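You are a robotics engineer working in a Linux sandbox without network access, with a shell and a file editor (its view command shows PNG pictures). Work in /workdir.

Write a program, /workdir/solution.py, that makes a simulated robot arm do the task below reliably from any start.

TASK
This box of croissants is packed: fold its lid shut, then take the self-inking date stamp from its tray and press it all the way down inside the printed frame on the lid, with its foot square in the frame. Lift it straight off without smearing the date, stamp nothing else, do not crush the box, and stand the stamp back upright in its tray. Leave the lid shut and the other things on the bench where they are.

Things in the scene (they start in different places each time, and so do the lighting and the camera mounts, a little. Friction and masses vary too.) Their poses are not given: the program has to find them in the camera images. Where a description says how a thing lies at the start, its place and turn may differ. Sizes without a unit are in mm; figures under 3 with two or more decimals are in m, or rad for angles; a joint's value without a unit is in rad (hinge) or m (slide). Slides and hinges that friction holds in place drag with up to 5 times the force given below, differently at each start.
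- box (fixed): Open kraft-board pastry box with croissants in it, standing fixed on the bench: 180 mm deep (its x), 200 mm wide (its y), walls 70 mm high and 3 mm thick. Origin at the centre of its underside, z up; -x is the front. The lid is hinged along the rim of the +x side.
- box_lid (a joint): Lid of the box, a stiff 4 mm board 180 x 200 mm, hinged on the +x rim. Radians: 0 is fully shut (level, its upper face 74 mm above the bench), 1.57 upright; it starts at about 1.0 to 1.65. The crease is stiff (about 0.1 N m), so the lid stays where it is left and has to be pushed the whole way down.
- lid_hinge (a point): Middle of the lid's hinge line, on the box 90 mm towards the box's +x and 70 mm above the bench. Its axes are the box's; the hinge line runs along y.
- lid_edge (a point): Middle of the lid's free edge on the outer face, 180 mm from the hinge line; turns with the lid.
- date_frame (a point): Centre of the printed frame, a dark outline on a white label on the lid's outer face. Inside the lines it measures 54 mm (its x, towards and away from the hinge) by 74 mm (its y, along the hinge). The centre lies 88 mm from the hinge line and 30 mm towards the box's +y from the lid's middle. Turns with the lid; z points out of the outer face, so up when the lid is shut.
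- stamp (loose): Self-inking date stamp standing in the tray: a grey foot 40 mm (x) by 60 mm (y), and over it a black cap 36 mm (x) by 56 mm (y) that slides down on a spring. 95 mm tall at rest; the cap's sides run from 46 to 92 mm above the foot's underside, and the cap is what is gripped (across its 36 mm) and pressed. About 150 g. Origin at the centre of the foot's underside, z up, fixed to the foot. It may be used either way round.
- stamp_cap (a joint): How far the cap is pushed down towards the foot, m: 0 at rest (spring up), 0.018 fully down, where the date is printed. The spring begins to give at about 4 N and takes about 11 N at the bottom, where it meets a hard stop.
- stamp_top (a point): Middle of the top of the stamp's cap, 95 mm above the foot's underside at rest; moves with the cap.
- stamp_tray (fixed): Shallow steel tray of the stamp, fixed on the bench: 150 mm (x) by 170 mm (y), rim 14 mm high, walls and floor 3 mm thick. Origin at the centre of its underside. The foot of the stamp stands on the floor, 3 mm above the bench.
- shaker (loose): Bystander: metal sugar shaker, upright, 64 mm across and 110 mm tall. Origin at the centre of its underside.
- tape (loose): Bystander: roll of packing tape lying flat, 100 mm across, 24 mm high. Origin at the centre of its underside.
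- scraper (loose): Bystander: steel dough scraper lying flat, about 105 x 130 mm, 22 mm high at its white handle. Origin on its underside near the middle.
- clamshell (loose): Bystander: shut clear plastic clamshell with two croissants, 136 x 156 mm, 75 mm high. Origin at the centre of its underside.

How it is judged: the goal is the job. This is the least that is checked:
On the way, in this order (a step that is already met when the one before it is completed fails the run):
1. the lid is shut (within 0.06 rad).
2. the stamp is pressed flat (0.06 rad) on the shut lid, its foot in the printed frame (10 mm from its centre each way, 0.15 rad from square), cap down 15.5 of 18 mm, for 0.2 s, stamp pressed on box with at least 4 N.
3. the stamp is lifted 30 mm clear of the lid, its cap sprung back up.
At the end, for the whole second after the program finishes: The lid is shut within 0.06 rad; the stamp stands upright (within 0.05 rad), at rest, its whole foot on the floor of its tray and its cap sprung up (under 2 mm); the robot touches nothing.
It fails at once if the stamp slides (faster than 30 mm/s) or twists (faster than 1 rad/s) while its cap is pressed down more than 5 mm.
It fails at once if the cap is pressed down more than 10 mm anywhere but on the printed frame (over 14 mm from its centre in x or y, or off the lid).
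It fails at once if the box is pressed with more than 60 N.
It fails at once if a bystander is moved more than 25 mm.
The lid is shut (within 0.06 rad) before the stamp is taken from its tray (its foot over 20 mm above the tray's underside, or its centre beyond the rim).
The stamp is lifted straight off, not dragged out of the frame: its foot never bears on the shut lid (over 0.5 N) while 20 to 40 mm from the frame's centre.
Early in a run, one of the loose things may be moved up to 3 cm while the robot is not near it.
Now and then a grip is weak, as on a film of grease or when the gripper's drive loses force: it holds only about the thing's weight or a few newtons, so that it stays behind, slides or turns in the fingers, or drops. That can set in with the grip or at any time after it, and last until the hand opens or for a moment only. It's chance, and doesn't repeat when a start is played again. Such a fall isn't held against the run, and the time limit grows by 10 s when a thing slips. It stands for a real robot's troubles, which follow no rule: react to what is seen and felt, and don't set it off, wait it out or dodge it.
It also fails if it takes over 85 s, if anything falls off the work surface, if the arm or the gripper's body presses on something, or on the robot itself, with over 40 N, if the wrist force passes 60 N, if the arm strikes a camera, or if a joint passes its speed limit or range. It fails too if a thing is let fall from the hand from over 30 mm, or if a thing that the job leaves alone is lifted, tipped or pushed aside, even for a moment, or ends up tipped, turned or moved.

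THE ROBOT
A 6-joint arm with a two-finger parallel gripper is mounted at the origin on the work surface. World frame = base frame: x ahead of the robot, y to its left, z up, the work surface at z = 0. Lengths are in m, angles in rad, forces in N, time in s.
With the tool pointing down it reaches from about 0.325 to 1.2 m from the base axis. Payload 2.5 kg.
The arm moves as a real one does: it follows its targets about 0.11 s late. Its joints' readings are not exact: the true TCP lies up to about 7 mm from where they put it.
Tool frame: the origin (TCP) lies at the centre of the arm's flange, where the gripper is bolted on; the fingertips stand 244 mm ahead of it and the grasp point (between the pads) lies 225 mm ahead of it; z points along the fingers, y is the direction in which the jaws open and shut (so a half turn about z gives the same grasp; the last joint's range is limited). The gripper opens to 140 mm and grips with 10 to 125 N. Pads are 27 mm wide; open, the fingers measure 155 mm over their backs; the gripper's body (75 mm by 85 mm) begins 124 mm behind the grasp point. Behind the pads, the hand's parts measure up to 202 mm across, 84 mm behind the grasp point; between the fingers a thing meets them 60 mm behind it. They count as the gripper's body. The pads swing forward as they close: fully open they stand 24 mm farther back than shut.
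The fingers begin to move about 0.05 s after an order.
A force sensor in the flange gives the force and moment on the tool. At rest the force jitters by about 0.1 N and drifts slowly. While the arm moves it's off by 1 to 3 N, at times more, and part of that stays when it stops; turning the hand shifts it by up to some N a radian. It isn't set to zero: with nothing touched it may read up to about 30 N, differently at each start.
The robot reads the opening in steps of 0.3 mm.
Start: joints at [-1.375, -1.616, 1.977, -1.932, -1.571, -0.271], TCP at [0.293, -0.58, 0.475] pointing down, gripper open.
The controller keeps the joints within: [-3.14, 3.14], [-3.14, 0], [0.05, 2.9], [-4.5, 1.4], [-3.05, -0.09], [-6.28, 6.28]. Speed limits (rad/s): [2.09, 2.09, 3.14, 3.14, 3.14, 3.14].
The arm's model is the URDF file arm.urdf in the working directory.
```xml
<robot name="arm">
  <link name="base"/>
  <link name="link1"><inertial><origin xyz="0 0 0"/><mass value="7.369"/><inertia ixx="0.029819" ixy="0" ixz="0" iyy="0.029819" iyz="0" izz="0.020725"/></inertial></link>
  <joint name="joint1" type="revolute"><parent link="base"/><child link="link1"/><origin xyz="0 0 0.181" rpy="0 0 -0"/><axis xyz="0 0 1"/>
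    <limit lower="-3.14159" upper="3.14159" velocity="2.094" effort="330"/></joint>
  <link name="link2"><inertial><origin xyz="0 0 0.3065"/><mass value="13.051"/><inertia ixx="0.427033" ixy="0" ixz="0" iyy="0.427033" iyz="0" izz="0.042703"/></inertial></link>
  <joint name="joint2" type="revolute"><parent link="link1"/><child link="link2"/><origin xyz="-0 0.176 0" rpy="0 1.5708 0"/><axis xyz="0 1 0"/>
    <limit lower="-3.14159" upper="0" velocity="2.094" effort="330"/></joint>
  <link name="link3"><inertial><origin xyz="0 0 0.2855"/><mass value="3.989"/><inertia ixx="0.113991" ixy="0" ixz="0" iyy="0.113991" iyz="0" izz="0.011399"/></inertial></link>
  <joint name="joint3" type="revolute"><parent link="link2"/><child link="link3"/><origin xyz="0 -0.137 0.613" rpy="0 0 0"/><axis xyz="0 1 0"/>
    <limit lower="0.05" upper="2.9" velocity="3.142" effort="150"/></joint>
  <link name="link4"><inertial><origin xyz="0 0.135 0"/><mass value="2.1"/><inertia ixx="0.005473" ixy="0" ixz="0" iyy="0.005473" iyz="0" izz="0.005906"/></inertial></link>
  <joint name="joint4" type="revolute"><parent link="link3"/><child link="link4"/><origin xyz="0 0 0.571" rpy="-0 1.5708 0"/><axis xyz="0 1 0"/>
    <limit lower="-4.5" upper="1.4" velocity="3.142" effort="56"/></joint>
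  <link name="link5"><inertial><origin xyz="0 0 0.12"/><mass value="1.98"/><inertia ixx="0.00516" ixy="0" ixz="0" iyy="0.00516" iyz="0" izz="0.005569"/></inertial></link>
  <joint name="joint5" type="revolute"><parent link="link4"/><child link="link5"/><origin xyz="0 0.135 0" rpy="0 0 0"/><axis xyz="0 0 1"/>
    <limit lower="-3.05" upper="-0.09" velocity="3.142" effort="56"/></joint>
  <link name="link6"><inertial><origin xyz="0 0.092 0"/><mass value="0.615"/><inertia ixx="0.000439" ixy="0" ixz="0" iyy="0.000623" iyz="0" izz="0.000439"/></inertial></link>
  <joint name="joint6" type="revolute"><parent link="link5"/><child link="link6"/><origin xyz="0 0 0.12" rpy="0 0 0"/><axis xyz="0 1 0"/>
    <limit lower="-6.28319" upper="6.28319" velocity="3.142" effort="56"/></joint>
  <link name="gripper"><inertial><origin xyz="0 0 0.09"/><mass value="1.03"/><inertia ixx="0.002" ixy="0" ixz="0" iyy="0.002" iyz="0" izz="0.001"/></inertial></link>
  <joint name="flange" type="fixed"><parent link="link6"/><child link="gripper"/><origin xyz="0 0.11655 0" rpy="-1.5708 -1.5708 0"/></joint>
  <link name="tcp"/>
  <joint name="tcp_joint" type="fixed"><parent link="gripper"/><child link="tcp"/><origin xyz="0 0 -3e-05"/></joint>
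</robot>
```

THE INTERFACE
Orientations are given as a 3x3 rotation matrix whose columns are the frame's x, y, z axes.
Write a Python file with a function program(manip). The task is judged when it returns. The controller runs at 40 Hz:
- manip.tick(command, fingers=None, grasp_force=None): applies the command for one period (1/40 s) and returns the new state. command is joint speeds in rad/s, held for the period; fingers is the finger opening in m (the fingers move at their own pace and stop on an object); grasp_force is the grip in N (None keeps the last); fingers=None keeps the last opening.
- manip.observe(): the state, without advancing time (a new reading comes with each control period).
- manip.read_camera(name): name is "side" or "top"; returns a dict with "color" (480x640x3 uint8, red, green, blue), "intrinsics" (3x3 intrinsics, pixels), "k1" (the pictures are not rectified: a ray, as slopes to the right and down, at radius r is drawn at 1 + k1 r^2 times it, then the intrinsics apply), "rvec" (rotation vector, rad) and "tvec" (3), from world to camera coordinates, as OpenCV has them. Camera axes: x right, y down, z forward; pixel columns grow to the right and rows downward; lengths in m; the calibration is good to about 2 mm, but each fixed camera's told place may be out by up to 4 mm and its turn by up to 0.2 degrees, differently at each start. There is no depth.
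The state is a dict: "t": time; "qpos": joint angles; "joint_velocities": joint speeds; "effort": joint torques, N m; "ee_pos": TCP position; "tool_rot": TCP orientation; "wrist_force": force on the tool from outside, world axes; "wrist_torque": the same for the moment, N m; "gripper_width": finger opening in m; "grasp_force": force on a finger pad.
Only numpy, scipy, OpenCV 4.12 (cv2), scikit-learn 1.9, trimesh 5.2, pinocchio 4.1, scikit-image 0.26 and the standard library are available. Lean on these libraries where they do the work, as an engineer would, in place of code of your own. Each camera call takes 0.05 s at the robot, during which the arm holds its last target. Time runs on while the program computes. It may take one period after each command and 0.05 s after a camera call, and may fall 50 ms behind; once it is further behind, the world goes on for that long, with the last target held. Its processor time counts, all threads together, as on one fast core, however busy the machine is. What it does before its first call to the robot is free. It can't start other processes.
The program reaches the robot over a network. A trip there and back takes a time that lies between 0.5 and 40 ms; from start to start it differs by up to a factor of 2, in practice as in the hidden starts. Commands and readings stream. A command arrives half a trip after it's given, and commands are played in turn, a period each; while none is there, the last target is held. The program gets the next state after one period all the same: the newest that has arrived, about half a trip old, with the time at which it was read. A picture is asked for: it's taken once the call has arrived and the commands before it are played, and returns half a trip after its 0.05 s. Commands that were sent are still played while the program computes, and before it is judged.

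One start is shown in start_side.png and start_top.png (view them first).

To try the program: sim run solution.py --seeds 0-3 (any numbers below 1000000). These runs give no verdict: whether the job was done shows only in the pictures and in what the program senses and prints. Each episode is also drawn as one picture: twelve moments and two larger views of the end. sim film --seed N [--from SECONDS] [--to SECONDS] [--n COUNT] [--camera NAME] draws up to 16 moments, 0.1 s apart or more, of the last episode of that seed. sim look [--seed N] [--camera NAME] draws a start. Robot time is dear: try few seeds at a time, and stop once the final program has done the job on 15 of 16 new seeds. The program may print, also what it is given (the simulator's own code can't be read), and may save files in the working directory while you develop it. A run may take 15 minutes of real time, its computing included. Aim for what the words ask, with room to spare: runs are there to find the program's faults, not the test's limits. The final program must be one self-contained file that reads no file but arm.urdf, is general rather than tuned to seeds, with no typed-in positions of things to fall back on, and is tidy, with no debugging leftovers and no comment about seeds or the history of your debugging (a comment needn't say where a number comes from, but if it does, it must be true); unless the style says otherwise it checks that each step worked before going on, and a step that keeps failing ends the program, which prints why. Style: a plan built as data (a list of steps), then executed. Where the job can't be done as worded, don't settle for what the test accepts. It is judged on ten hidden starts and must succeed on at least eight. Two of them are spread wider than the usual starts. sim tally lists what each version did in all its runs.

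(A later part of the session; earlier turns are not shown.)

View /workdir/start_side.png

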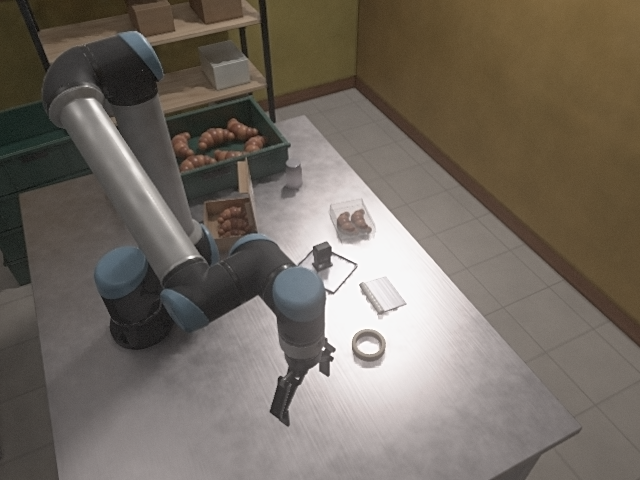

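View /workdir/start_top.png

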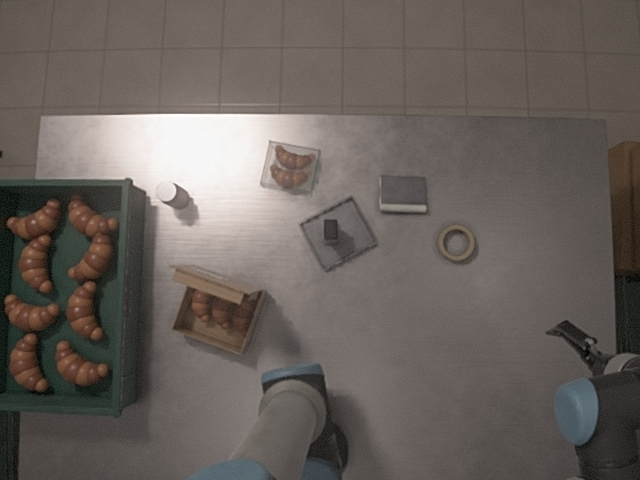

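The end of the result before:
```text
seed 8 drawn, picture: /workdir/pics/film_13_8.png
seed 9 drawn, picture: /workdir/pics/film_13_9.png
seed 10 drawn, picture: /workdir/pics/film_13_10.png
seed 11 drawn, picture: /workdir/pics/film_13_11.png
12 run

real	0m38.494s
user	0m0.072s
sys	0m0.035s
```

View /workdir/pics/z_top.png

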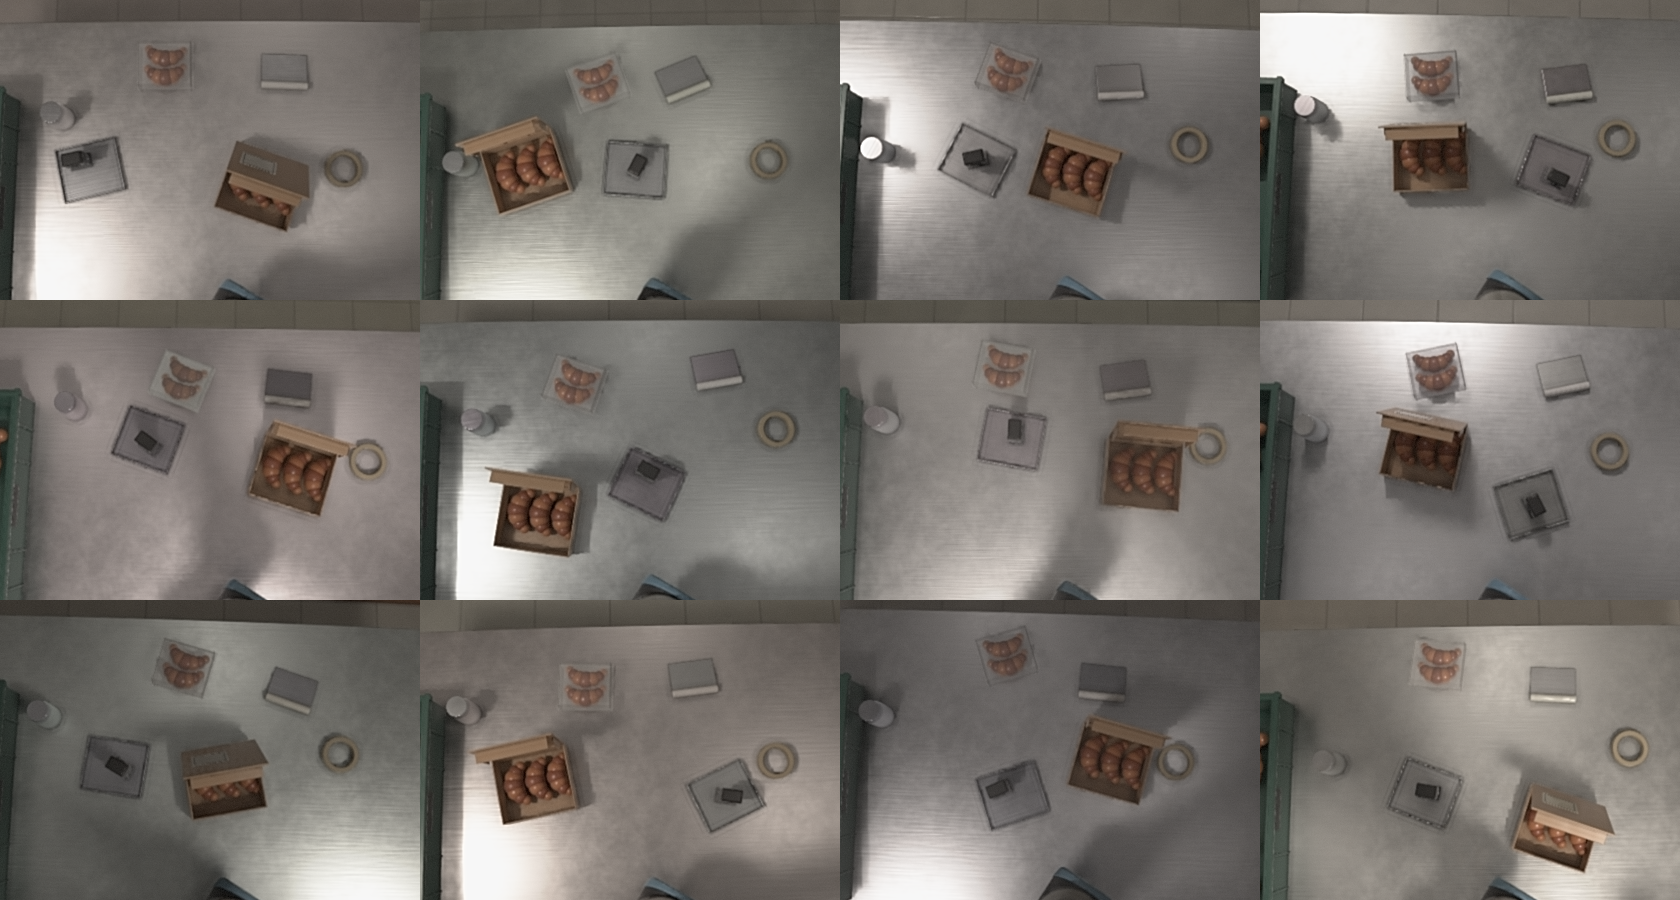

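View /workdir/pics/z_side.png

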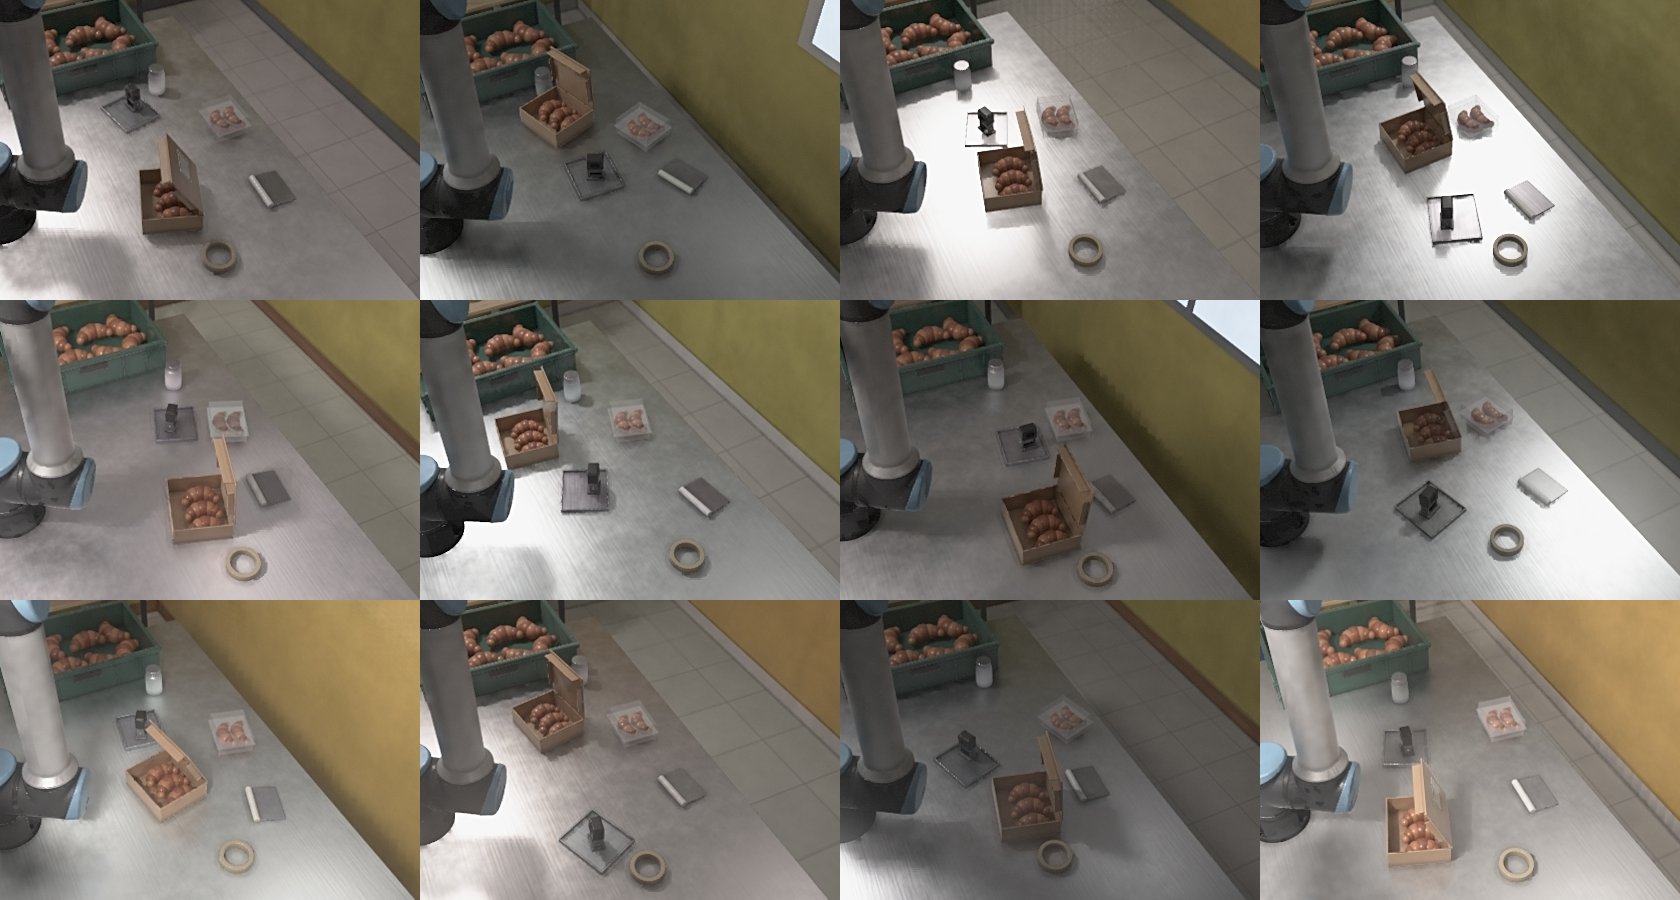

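```bash
cd /workdir; cat > dev/sheet2.py <<'E'
import pickle,cv2,numpy as np
ims=[]
for s in (0,1,3,6,8,9):
  for n,box in (('top',(100,400,110,530)),('side',(100,400,130,550))):
        d=pickle.load(open(f'data/look_{s}.pkl','rb'))
        a=np.mean([x['color'] for x in d[n]],0)[box[0]:box[1],box[2]:box[3]]+5
        c=np.log(a[...,0]/a[...,2]); c-=np.median(c)
        ims.append(np.clip(c*300+50,0,255).astype(np.uint8))
cv2.imwrite(f'pics/z.png',np.vstack([np.hstack(ims[i:i+4]) for i in (0,4,8)]))
ims=[]
for s,n,x,y in ((1,'side',555-420+130,100+100),(6,'side',1045-840+130,510-300+100),(8,'side',165+130,780-600+100),(8,'top',225+110,780-600+100),(9,'top',530-420+110,780-600+100),(4,'top',300+110,470-300+100)):
    d=pickle.load(open(f'data/look_{s}.pkl','rb'))
    a=np.mean([x['color'] for x in d[n]],0)[y-60:y+60,x-60:x+60,::-1]
    ims.append(cv2.resize(np.clip(a*1.5,0,255).astype(np.uint8),None,fx=4.5,fy=4.5,interpolation=cv2.INTER_CUBIC))
cv2.imwrite(f'pics/z2.png',np.vstack([np.hstack(ims[i:i+3]) for i in (0,3)]))
E
python dev/sheet2.py
```

View /workdir/pics/z.png

View /workdir/pics/z2.png

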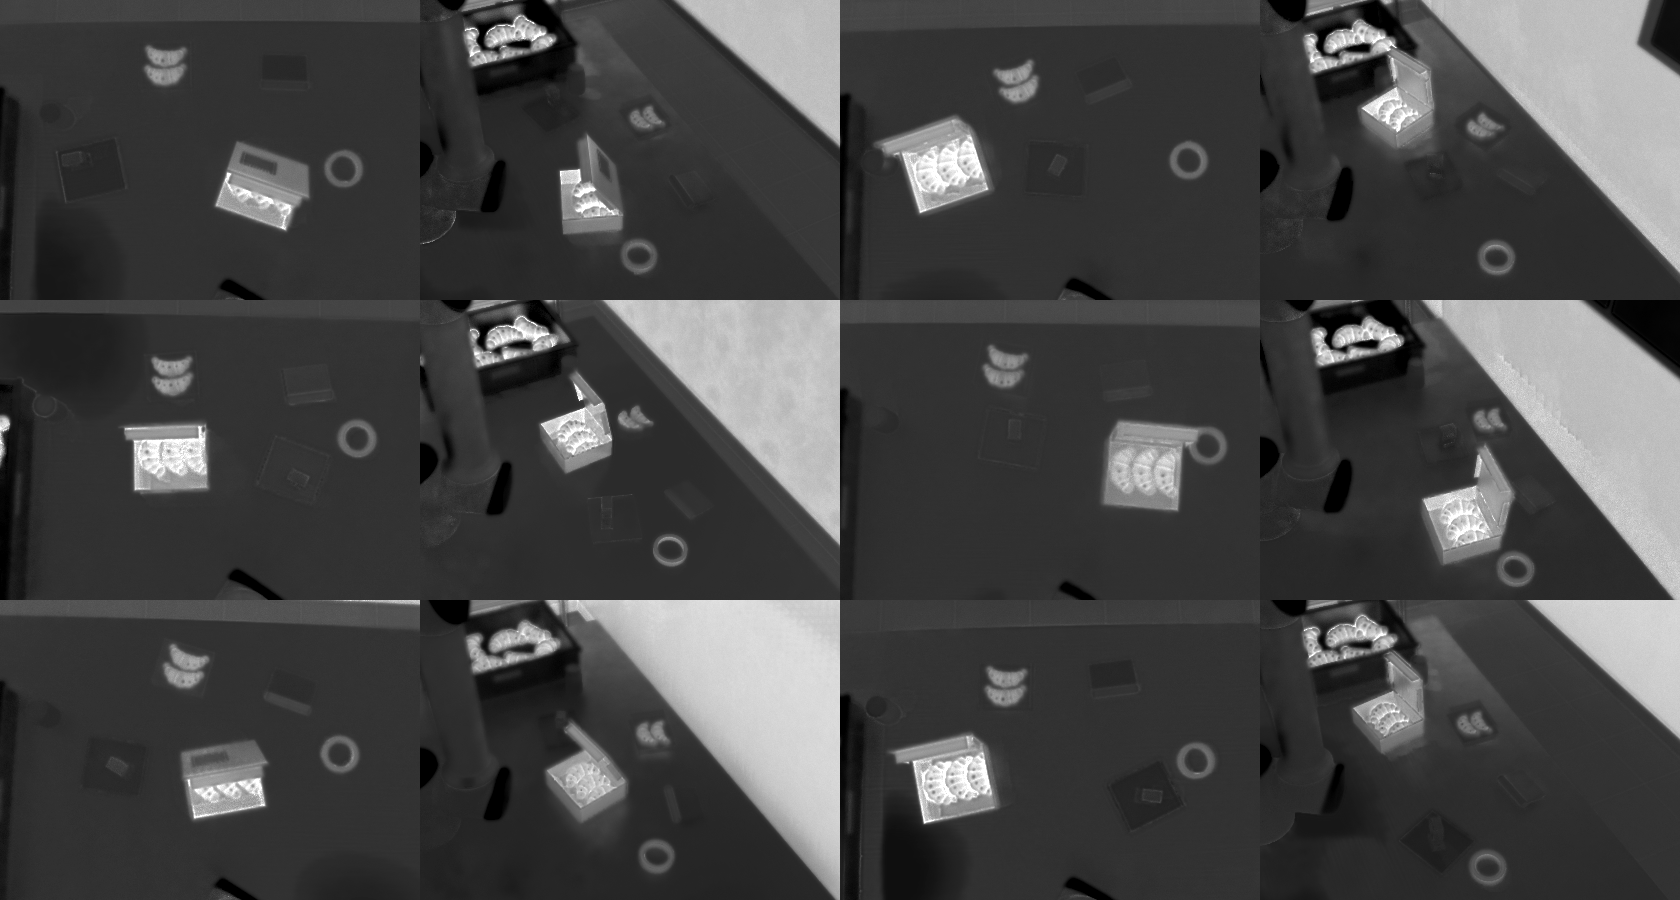

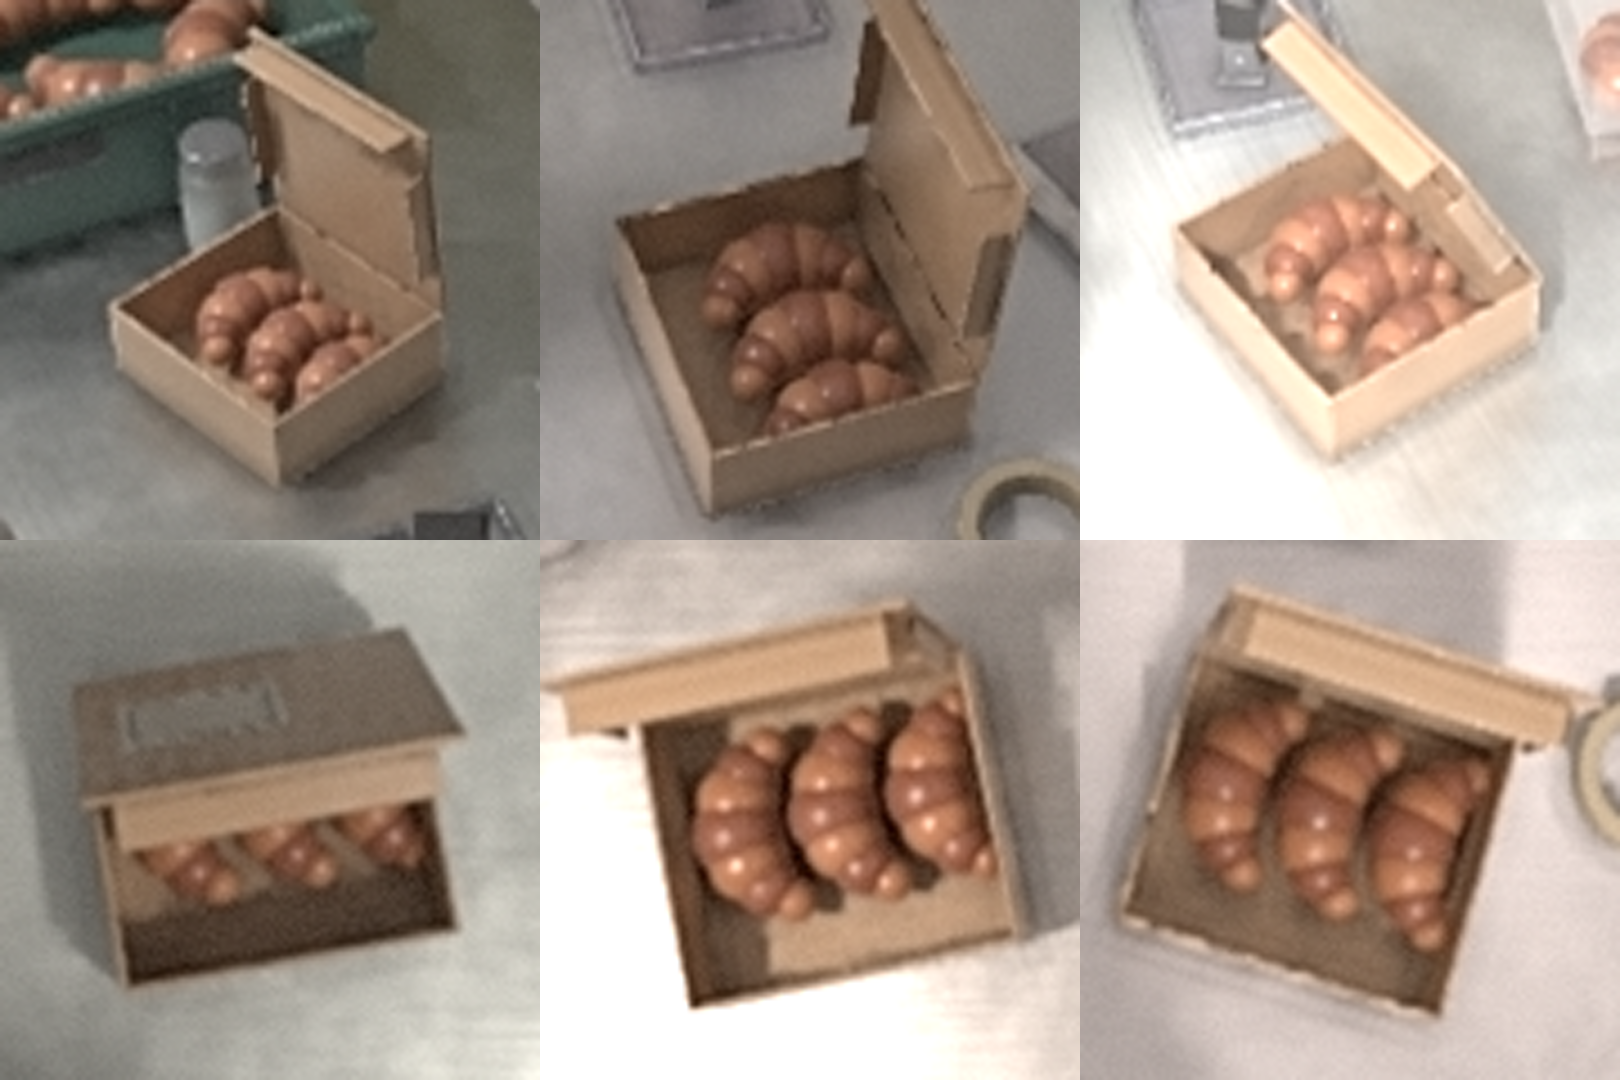

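```bash
cd /workdir; cat > dev/sheet3.py <<'E'
import pickle,cv2,numpy as np
T=[(80,160),(637,165),(977,160),(1557,178),(147,440),(648,470),(1014,430),(1535,505),(118,765),(730,797),(1000,790),(1427,791)]
S=[(133,100),(596,167),(987,122),(1447,212),(172,418),(593,478),(1028,436),(1429,500),(141,722),(597,830),(968,745),(1406,740)]
ims=[]
for s in range(12):
  d=pickle.load(open(f'data/look_{s}.pkl','rb'))
  for n,P,ox in (('top',T,110),('side',S,130)):
    x=P[s][0]%420+ox;y=P[s][1]%300+100
    a=np.mean([x['color'] for x in d[n]],0)[y-24:y+24,x-24:x+24,::-1]
    ims.append(cv2.resize(np.clip(a*1.6,0,255).astype(np.uint8),None,fx=6,fy=6,interpolation=cv2.INTER_CUBIC))
cv2.imwrite(f'pics/z2.png',np.vstack([np.hstack(ims[i:i+6]) for i in (0,6,12,18)]))
E
python dev/sheet3.py
```

View /workdir/pics/z2.png

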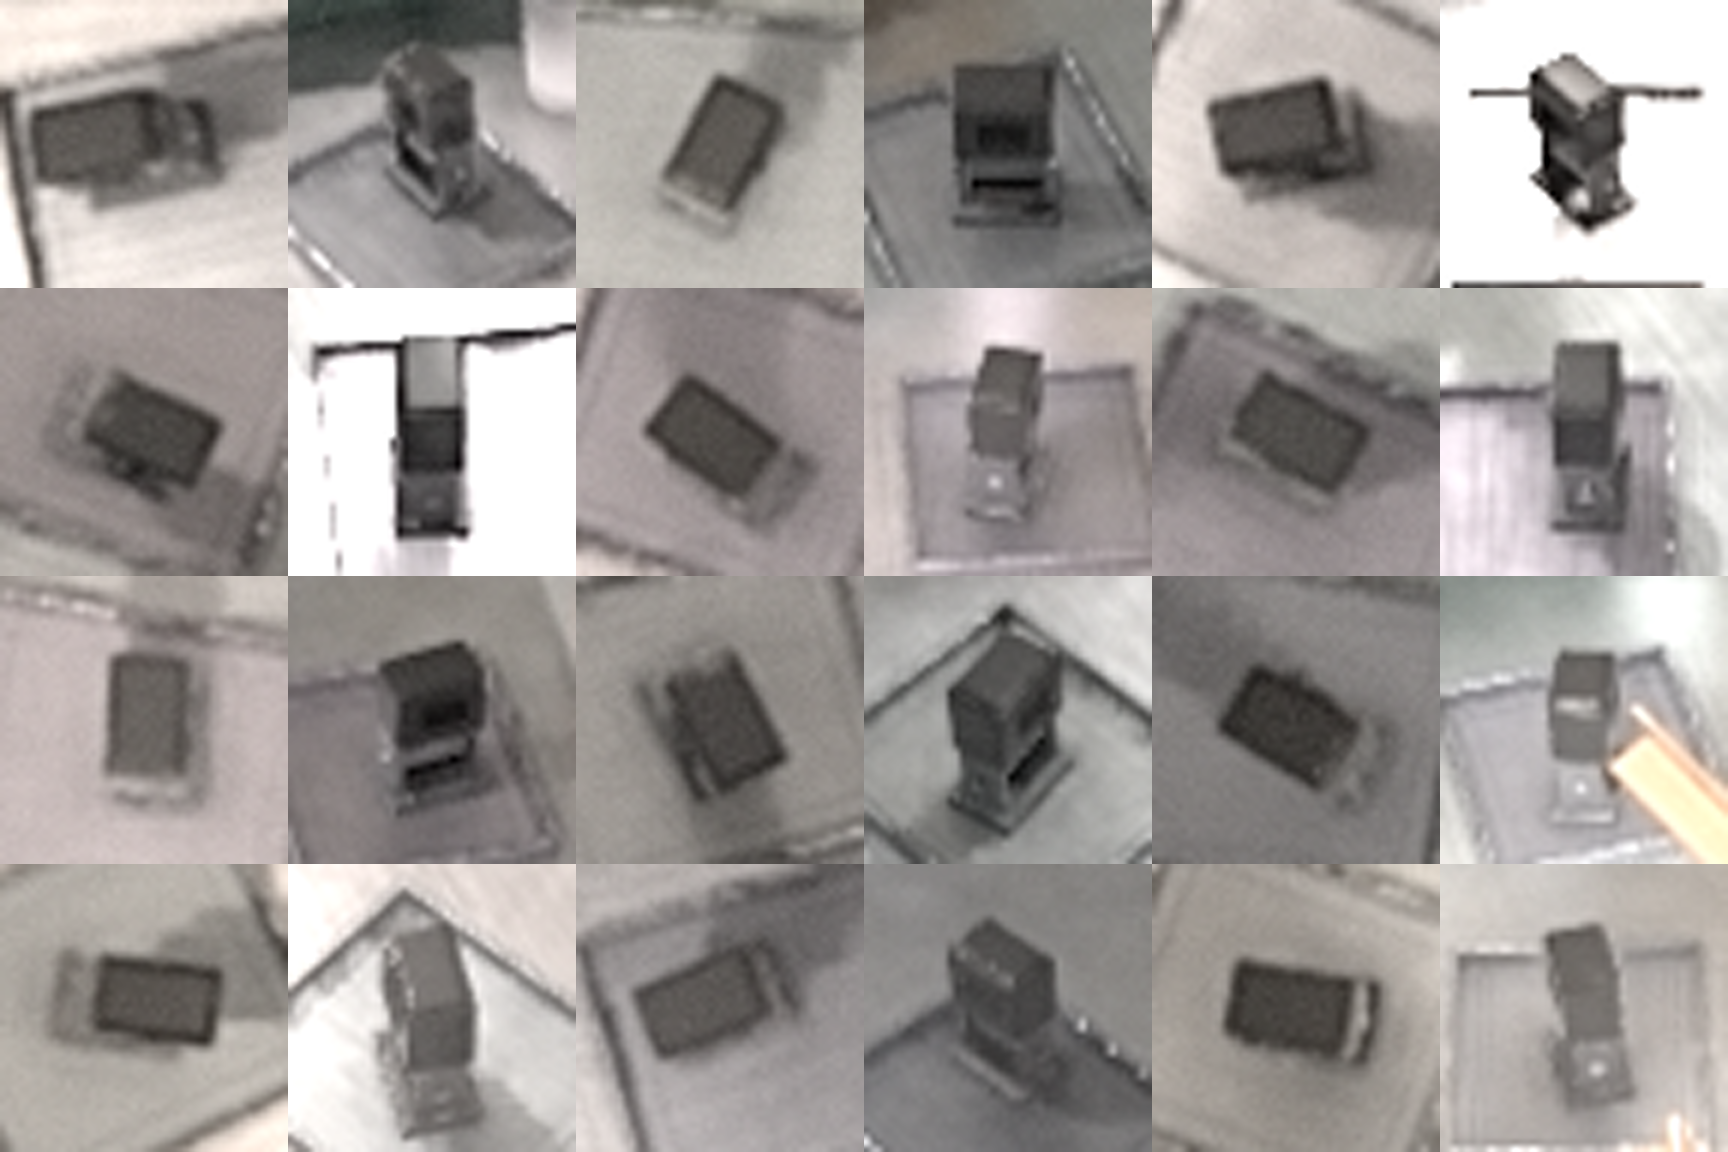

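```bash
cd /workdir; cat > dev/geo.py <<'E'
"""Shut a pastry box, date-stamp its lid and put the stamp back in its tray."""
import itertools
from collections import namedtuple

import cv2
import numpy as np
import pinocchio as pin
from scipy.spatial.transform import Rotation

cv2.setNumThreads(1)

# ---------------------------------------------------------------- geometry
X, Y, Z = np.eye(3)


def turn(vector):
    return pin.exp3(np.asarray(vector, float))


def pose(position=(0, 0, 0), rotation=np.eye(3)):
    return pin.SE3(np.array(rotation, float), np.array(position, float))


def shifted(frame, offset):
    return pose(frame.translation + offset, frame.rotation)


def apply(frame, points):
    return np.asarray(points) @ frame.rotation.T + frame.translation


def unit(vector):
    return vector / np.linalg.norm(vector, axis=-1, keepdims=True)


def yaw_of(frame):
    return np.arctan2(frame.rotation[1, 0], frame.rotation[0, 0])


def tilt_of(frame):
    return np.arccos(np.clip(frame.rotation[2, 2], -1, 1))


Block = namedtuple("Block", "frame half")


def block(x, y, z, frame=pose()):
    """A cuboid from its extents, in mm, along the axes of frame."""
    span = np.array([x, y, z]) / 1000
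    return Block(frame * pose(span.mean(1)), np.ptp(span, axis=1) / 2)


def placed(frame, blocks):
    return [Block(frame * b.frame, b.half) for b in blocks]


# ---------------------------------------------------------------- the things
HINGE = np.array([0.090, 0, 0.070])
LID_TOP = 0.074
LID_THICKNESS = 0.004
FRAME_CENTRE = np.array([0.002, 0.030, LID_TOP])
TRAY_FLOOR = 0.003
TRAY_RIM = 0.014
TRAY_HALF = np.array([0.075, 0.085])
STAMP_HEIGHT = 0.095
CAP_WIDTH = 0.036
CAP_TRAVEL = 0.018
STAMP = [block((-18, 18), (-28, 28), (46, 94)),
         block((-15, 15), (-25, 25), (6, 46)),
         block((-20, 20), (-30, 30), (0, 6))]


def box_blocks(lid_angle):
    lid = pose(HINGE, turn(lid_angle * Y))
    return [block((-90, 90), (-100, 100), (0, 70)),
            block((-180, 0), (-100, 100), (0, 4), lid),
            block((-174, -172), (-88, 88), (-28, 0), lid)]

E
cat > dev/vis.py <<'E'

# ---------------------------------------------------------------- pictures
class View:
    """A calibrated picture: log brightness, brownness and their gradients."""

    def __init__(self, shots, shift=np.zeros(3)):
        shot = shots[0]
        self.focal = np.diag(shot["intrinsics"])[:2]
        self.centre = shot["intrinsics"][:2, 2]
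        self.k1 = shot["k1"]
        self.rotation = turn(np.ravel(shot["rvec"]))
        self.eye = -self.rotation.T @ np.ravel(shot["tvec"]) + shift
        self.rgb = np.mean([s["color"] for s in shots], axis=0, dtype=np.float32)
        self.light = np.log(self.rgb @ np.float32([0.3, 0.59, 0.11]) + 25)
        self.brown = np.log((self.rgb[..., 0] + 5) / (self.rgb[..., 2] + 5))
        self.brown -= np.median(self.brown[160:320:4, 240:400:4])
        self._gradients = {}

    def project(self, points):
        local = ((points - self.eye) @ self.rotation.T).astype(np.float32)
        u, v = local[..., 0] / local[..., 2], local[..., 1] / local[..., 2]
        gain = 1 + np.float32(self.k1) * (u * u + v * v)
        pixels = np.stack([u * gain, v * gain], axis=-1)
        return pixels * self.focal.astype(np.float32) + self.centre.astype(np.float32)

    def sample(self, image, points):
        return cv2.remap(image, self.project(points), None, cv2.INTER_LINEAR,
                         borderMode=cv2.BORDER_REPLICATE)

    def gradients(self, blur):
        """Per pixel: d light / du, d light / dv, d brown / du, d brown / dv."""
        if blur not in self._gradients:
            layers = [cv2.GaussianBlur(layer, (0, 0), blur)
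                      for layer in (self.light, np.clip(self.brown, 0, 0.4))]
            self._gradients[blur] = cv2.merge(
                [cv2.Scharr(layer, -1, dx, 1 - dx, scale=max(blur, 1) / 32)
                 for layer in layers for dx in (1, 0)])
        return self._gradients[blur]


def first_hit(eye, points, blocks):
    """Where each ray from eye meets the blocks, as a share of the way to its point."""
    nearest = np.full(len(points), np.inf)
    for b in blocks:
        start = b.frame.actInv(eye)
        rays = (points - eye) @ b.frame.rotation + 1e-12
        low, high = (-b.half - start) / rays, (b.half - start) / rays
        enter, leave = np.minimum(low, high).max(1), np.maximum(low, high).min(1)
        nearest = np.where(enter < leave, np.minimum(nearest, enter), nearest)
    return nearest


# Points on edges, the directions across them and whether they bound the silhouette.
Edges = namedtuple("Edges", "points across outer")


def block_edges(view, blocks, spacing, covers=()):
    """The edges of the blocks that the view sees past the covers."""
    points, along, away = [], [], []
    for b in blocks:
        for axis in range(3):
            count = int(2 * b.half[axis] / spacing)
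            if count < 2:
                continue
            signs = np.insert([[1., 1], [1, -1], [-1, 1], [-1, -1]], axis, 0, axis=1)
            signs = np.repeat(signs, count, axis=0)
            local = signs * b.half
            local[:, axis] = np.tile((np.arange(count) + 0.5) * 2 / count - 1, 4) * b.half[axis]
            points.append(apply(b.frame, local))
            away.append(signs @ b.frame.rotation.T)
            along.append(np.tile(b.frame.rotation[:, axis], (len(local), 1)))
    points, along, away = (np.vstack(a) for a in (points, along, away))
    across = np.cross(along, unit(points - view.eye))
    length = np.linalg.norm(across, axis=1)
    across *= (np.sign(np.sum(across * away, 1)) / (length + 1e-9))[:, None]
    seen = (length > 0.35) & (first_hit(view.eye, points + 2e-4 * away, [*blocks, *covers]) > 1)
    points, across = points[seen], across[seen]
    return Edges(points, across, np.isinf(first_hit(view.eye, points + 0.002 * across, blocks)))


def outline_edges(view, frame, half, spacing):
    """The sides of a rectangle in the xy plane of frame."""
    points, along, away = [], [], []
    for axis, side in itertools.product((0, 1), (-1, 1)):
        local = np.zeros((int(2 * half[axis] / spacing), 3))
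        local[:, axis] = np.linspace(-0.9, 0.9, len(local)) * half[axis]
        local[:, 1 - axis] = side * half[1 - axis]
        points.append(apply(frame, local))
        along.append(np.tile(frame.rotation[:, axis], (len(local), 1)))
        away.append(np.tile(side * frame.rotation[:, 1 - axis], (len(local), 1)))
    points, along, away = (np.vstack(a) for a in (points, along, away))
    across = unit(np.cross(along, points - view.eye))
    across *= np.sign(np.sum(across * away, 1))[:, None]
    return Edges(points, across, np.ones(len(points), bool))


def brown_inside(light, brown, outer):
    return np.where(outer, np.tanh(-brown / 0.1), 0)


def dark_inside(light, brown, outer):
    step = np.where(outer, np.maximum(light, -0.4 * light), 0.5 * np.abs(light))
    return np.log1p(np.hypot(step, np.where(outer, np.maximum(brown, 0), 0)) / 0.06)


def any_edge(light, brown, outer):
    return np.log1p(np.hypot(light, brown) / 0.05)


def support(view, edges, contrast, blur, origin, moves):
    """How well the picture shows the edges after each move (shift, turn about origin)."""
    if len(edges.points) < 8:
        return np.zeros(len(moves))
    normal = unit(view.project(edges.points + 0.002 * edges.across) - view.project(edges.points))
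    turns = Rotation.from_rotvec(moves[:, 3:]).as_matrix()
    points = (edges.points - origin) @ turns.transpose(0, 2, 1) + (origin + moves[:, None, :3])
    g = view.sample(view.gradients(blur), points)
    nu, nv = normal.T
    light, brown = g[..., 0] * nu + g[..., 1] * nv, g[..., 2] * nu + g[..., 3] * nv
    sideways = np.abs(g[..., 0] * nv - g[..., 1] * nu)
    light = np.sign(light) * np.maximum(np.abs(light) - 0.5 * sideways, 0)
    return contrast(light, brown, edges.outer).mean(1)


def moved(frame, move):
    return pose(frame.translation + move[:3], turn(move[3:]) @ frame.rotation)


def slide_grid(reach, step):
    ticks = np.arange(-reach, reach + 1e-9, step)
    return np.array([[x, y, 0, 0, 0, 0] for x in ticks for y in ticks])


def planar(shift, angle):
    """Spread of a search that slides and turns a thing on a level surface."""
    return np.diag([shift, shift, 0, 0, 0, angle])[[0, 1, 5]]


def refine(scorer, frame, spread, rounds=7, count=120):
    """Cross-entropy search. scorer(frame) gives a function that rates moves from frame."""
    random = np.random.default_rng(0)
    rate = scorer(frame)
    mean, cover = np.zeros(len(spread)), np.eye(len(spread))
    for _ in range(rounds):
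        trials = random.multivariate_normal(mean, cover, count)
        best = trials[np.argsort(-rate(trials @ spread))[:count // 8]]
        mean, cover = best.mean(0), 0.8 * np.cov(best.T) + 0.2 * cover
    move = mean @ spread
    return moved(frame, move), rate(move[None])[0]


def block_scorer(views, blocks, spacing, contrast, blur, covers=()):
    def scorer(frame):
        edges = [block_edges(v, placed(frame, blocks), spacing, covers) for v in views]
        return lambda moves: np.mean([support(v, e, contrast, blur, frame.translation, moves)
                                      for v, e in zip(views, edges)], axis=0)
    return scorer


def best_on_grid(scorer, frame, grid):
    scores = scorer(frame)(grid)
    return moved(frame, grid[scores.argmax()]), scores.max()


# ---------------------------------------------------------------- finding things
CELL = 0.002
BENCH = np.stack(np.meshgrid(np.arange(0.22, 0.95, CELL), np.arange(-0.6, 0.6, CELL), [0.0],
                             indexing="ij"), axis=-1)[:, :, 0]


def plan_view(view, image, height):
    """The image laid out on the level plane at that height, one value per BENCH cell."""
    return view.sample(image, BENCH + height * Z)


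def peaks(scores, count, apart):
    """The cells of the highest values, at least apart from one another."""
    scores, found = scores.copy(), []
    for _ in range(count):
        cell = np.unravel_index(scores.argmax(), scores.shape)
        found.append(cell)
        scores[np.linalg.norm(BENCH - BENCH[cell], axis=-1) < apart] = -np.inf
    return found


def by_score(fit):
    return fit[1]


def find_box(top, side):
    """The box's pose, its lid's angle and the score of the fit."""
    brown = plan_view(top, np.clip(top.brown, -0.4, 0.3), 0.07)
    centre = BENCH[peaks(cv2.blur(brown, (90, 90)), 1, 0.1)[0]]
    grid = slide_grid(0.06, 0.012)
    fits = []
    for yaw, angle in itertools.product(np.arange(-np.pi, np.pi, np.pi / 12), (1.1, 1.5)):
        scorer = block_scorer((top, side), box_blocks(angle), 0.02, brown_inside, 2.5)
        fits.append((*best_on_grid(scorer, pose(centre, turn(yaw * Z)), grid), angle))
    fits = [fit_box(top, side, box, angle) for box, _, angle in sorted(fits, key=by_score)[-3:]]
    return max(fits, key=by_score)


def fit_box(top, side, box, angle):
    still = np.zeros((1, 6))
    for blur, shift, swing in ((2.5, 0.008, 0.3), (1.2, 0.003, 0.1)):
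        def scorer(a):
            return block_scorer((top, side), box_blocks(a), 0.012, brown_inside, blur)
        box, _ = refine(scorer(angle), box, planar(shift, 10 * shift), rounds=4, count=80)
        score, angle = max((scorer(a)(box)(still)[0], a)
                           for a in angle + np.linspace(-swing, swing, 9))
    return box, score, angle


def find_tray(top):
    """The tray's pose, from the thin line of its rim, and the score of the fit."""
    light = plan_view(top, top.light, TRAY_RIM)
    line = np.abs(light - cv2.medianBlur(cv2.resize(cv2.medianBlur(light[::2, ::2].copy(), 5),
                                                     light.shape[::-1]), 3))
    line = np.minimum(line, 0.15)
    line[cv2.dilate(np.abs(plan_view(top, top.brown, TRAY_RIM)), np.ones((5, 5))) > 0.25] = 0
    line = cv2.GaussianBlur(line, (0, 0), 1.2)
    yaws = np.arange(-np.pi / 2, np.pi / 2, np.pi / 45)
    maps = []
    for yaw in yaws:
        corners = (TRAY_HALF - 0.0015) * [[1, 1], [1, -1], [-1, -1], [-1, 1]] @ turn(yaw * Z)[:2, :2].T
        kernel = np.zeros((121, 121), np.float32)
        cv2.polylines(kernel, [np.int32(np.round(corners[:, ::-1] / CELL + 60))], True, 1)
        maps.append(cv2.filter2D(line, -1, kernel / kernel.sum()))
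    maps = np.array(maps)
    return [(pose(BENCH[c], turn(yaws[maps[:, c[0], c[1]].argmax()] * Z)), maps[:, c[0], c[1]].max())
            for c in peaks(maps.max(0), 3, 0.06)]


def dark_spots(top, height, count):
    light = plan_view(top, top.light, height)
    closed = cv2.morphologyEx(cv2.GaussianBlur(light, (0, 0), 1.5), cv2.MORPH_CLOSE, np.ones((41, 41)))
    dark = cv2.GaussianBlur(closed - light, (0, 0), 6)
    dark[np.abs(cv2.blur(plan_view(top, top.brown, height), (15, 15))) > 0.2] = 0
    dark[np.linalg.norm(BENCH, axis=-1) < 0.3] = 0
    return [(BENCH[c], dark[c]) for c in peaks(dark, count, 0.06)]
E
cat > dev/util.py <<'E'
import pickle,time
exec(open('/workdir/dev/geo.py').read()+open('/workdir/dev/vis.py').read())
def crop(view,centre,r,edges=(),size=288,gain=1.5):
    c=np.round(view.project(np.array(centre))).astype(int)
    im=cv2.copyMakeBorder(np.clip(view.rgb[...,::-1]*gain,0,255).astype(np.uint8),r,r,r,r,0)[c[1]:c[1]+2*r,c[0]:c[0]+2*r]
    k=size/(2*r); im=cv2.resize(im,(size,size),interpolation=cv2.INTER_CUBIC)
    for e in edges:
        for p,o in zip(view.project(e.points),e.outer):
            q=(p-c+r+.5)*k-.5
            cv2.circle(im,(int(q[0]*16),int(q[1]*16)),16,(0,255,0) if o else (255,128,0),-1,cv2.LINE_AA,4)
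    return im
def sheet(ims,n,name='z'):
    ims=list(ims)
    while len(ims)%n: ims.append(ims[0]*0)
    cv2.imwrite(f'/workdir/pics/{name}.png',np.vstack([np.hstack(ims[i:i+n]) for i in range(0,len(ims),n)]))
np.set_printoptions(precision=4,suppress=True,linewidth=160)
E
cat > dev/t2.py <<'E'
exec(open('/workdir/dev/util.py').read())
ims=[]
for s in range(12):
    d=pickle.load(open(f'data/look_{s}.pkl','rb'))
    t0=time.process_time()
    top,side=View(d['top']),View(d['side'])
    box,sc,a=find_box(top,side); t1=time.process_time()
    tr=find_tray(top); t2=time.process_time()
    print(s,box.translation,'%.2f %.2f sc %.2f t %.2f %.2f'%(yaw_of(box),a,sc,t1-t0,t2-t1))
    print('   ',[(f.translation[:2],round(yaw_of(f),2),round(float(x),3)) for f,x in tr])
    print('   ',[(f[:2],round(float(x),3)) for f,x in dark_spots(top,0.09,3)])
    for v in (top,side): ims.append(crop(v,box.translation+0.1*Z,70,[block_edges(v,placed(box,box_blocks(a)),0.012)]))
sheet(ims,6)
E
OMP_NUM_THREADS=1 python dev/t2.py
```

View /workdir/pics/z.png

```text
0 [ 0.4746 -0.1694  0.    ] -0.33 1.00 sc 0.32 t 0.63 2.62
    [(array([0.528, 0.29 ]), np.float64(0.24), 0.104), (array([0.288, 0.574]), np.float64(-1.57), 0.074), (array([0.228, 0.574]), np.float64(-1.57), 0.072)]
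    [(array([0.22 , 0.486]), 0.793), (array([0.554, 0.3  ]), 0.718), (array([0.28 , 0.486]), 0.697)]
1 [0.5294 0.2597 0.    ] 0.35 1.45 sc 0.21 t 0.52 2.50
    [(array([ 0.528, -0.04 ]), np.float64(-0.1), 0.083), (array([0.536, 0.028]), np.float64(-0.1), 0.051), (array([0.232, 0.578]), np.float64(-1.57), 0.05)]
    [(array([0.24 , 0.598]), 0.609), (array([0.566, 0.556]), 0.553), (array([0.366, 0.598]), 0.544)]
2 [ 0.5124 -0.097   0.    ] -0.32 1.43 sc 0.39 t 0.52 2.41
    [(array([0.55 , 0.162]), np.float64(-0.45), 0.106), (array([0.566, 0.574]), np.float64(-1.57), 0.09), (array([0.628, 0.574]), np.float64(-1.57), 0.09)]
    [(array([0.576, 0.548]), 0.969), (array([0.708, 0.56 ]), 0.878), (array([0.608, 0.486]), 0.821)]
3 [0.5241 0.0972 0.    ] 0.06 1.43 sc 0.30 t 0.51 2.61
    [(array([ 0.504, -0.244]), np.float64(-0.31), 0.081), (array([0.646, 0.574]), np.float64(-1.57), 0.065), (array([0.576, 0.572]), np.float64(-1.57), 0.054)]
    [(array([0.948, 0.472]), 0.718), (array([0.948, 0.598]), 0.701), (array([0.948, 0.532]), 0.698)]
4 [ 0.5205 -0.2395  0.    ] -0.31 1.48 sc 0.29 t 0.58 2.57
    [(array([0.612, 0.158]), np.float64(-0.31), 0.084), (array([0.582, 0.578]), np.float64(0.03), 0.045), (array([0.676, 0.578]), np.float64(-0.03), 0.044)]
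    [(array([0.246, 0.598]), 0.688), (array([0.596, 0.152]), 0.479), (array([0.568, 0.544]), 0.478)]
5 [0.3935 0.2114 0.    ] -0.17 1.60 sc 0.33 t 0.57 2.53
    [(array([0.224, 0.574]), np.float64(-1.57), 0.102), (array([0.29 , 0.574]), np.float64(-1.57), 0.093), (array([0.394, 0.574]), np.float64(-1.57), 0.086)]
    [(array([0.304, 0.486]), 0.916), (array([0.22 , 0.484]), 0.886), (array([0.384, 0.598]), 0.808)]
6 [ 0.5266 -0.2909  0.    ] 1.49 0.95 sc 0.20 t 0.62 2.67
    [(array([0.614, 0.066]), np.float64(-0.17), 0.075), (array([0.364, 0.578]), np.float64(0.03), 0.043), (array([0.626, 0.132]), np.float64(-0.17), 0.043)]
    [(array([0.248, 0.598]), 0.668), (array([0.63 , 0.052]), 0.459), (array([0.566, 0.546]), 0.442)]
7 [0.5706 0.1129 0.    ] -0.20 1.27 sc 0.30 t 0.65 2.63
    [(array([ 0.43, -0.18]), np.float64(0.31), 0.087), (array([0.784, 0.09 ]), np.float64(-1.36), 0.064), (array([0.656, 0.578]), np.float64(-0.03), 0.049)]
    [(array([0.948, 0.092]), 0.651), (array([0.948, 0.152]), 0.648), (array([0.948, 0.212]), 0.639)]
8 [ 0.4913 -0.0834  0.    ] 0.20 1.10 sc 0.27 t 0.57 2.81
    [(array([0.524, 0.22 ]), np.float64(-0.1), 0.068), (array([0.398, 0.58 ]), np.float64(0.03), 0.049), (array([0.478, 0.58 ]), np.float64(-0.03), 0.049)]
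    [(array([ 0.948, -0.066]), 0.711), (array([ 0.948, -0.006]), 0.665), (array([ 0.948, -0.126]), 0.646)]
9 [0.5    0.2299 0.    ] 0.18 1.50 sc 0.25 t 0.63 2.42
    [(array([0.228, 0.574]), np.float64(-1.57), 0.09), (array([ 0.456, -0.294]), np.float64(0.38), 0.086), (array([0.288, 0.574]), np.float64(-1.57), 0.083)]
    [(array([0.22 , 0.486]), 0.931), (array([0.28 , 0.488]), 0.84), (array([0.576, 0.548]), 0.764)]
10 [ 0.5169 -0.2066  0.    ] -0.26 1.48 sc 0.30 t 0.52 2.35
    [(array([0.426, 0.058]), np.float64(0.31), 0.083), (array([0.368, 0.038]), np.float64(0.31), 0.051), (array([0.38 , 0.208]), np.float64(-1.22), 0.042)]
    [(array([0.248, 0.598]), 0.562), (array([0.948, 0.096]), 0.493), (array([0.572, 0.546]), 0.473)]
11 [ 0.3646 -0.2426  0.    ] -0.33 1.20 sc 0.23 t 0.47 2.36
    [(array([0.458, 0.11 ]), np.float64(-0.38), 0.073), (array([0.392, 0.58 ]), np.float64(0.03), 0.05), (array([0.472, 0.58 ]), np.float64(-0.03), 0.048)]
    [(array([0.46 , 0.104]), 0.537), (array([0.238, 0.594]), 0.525), (array([0.568, 0.546]), 0.494)]
```

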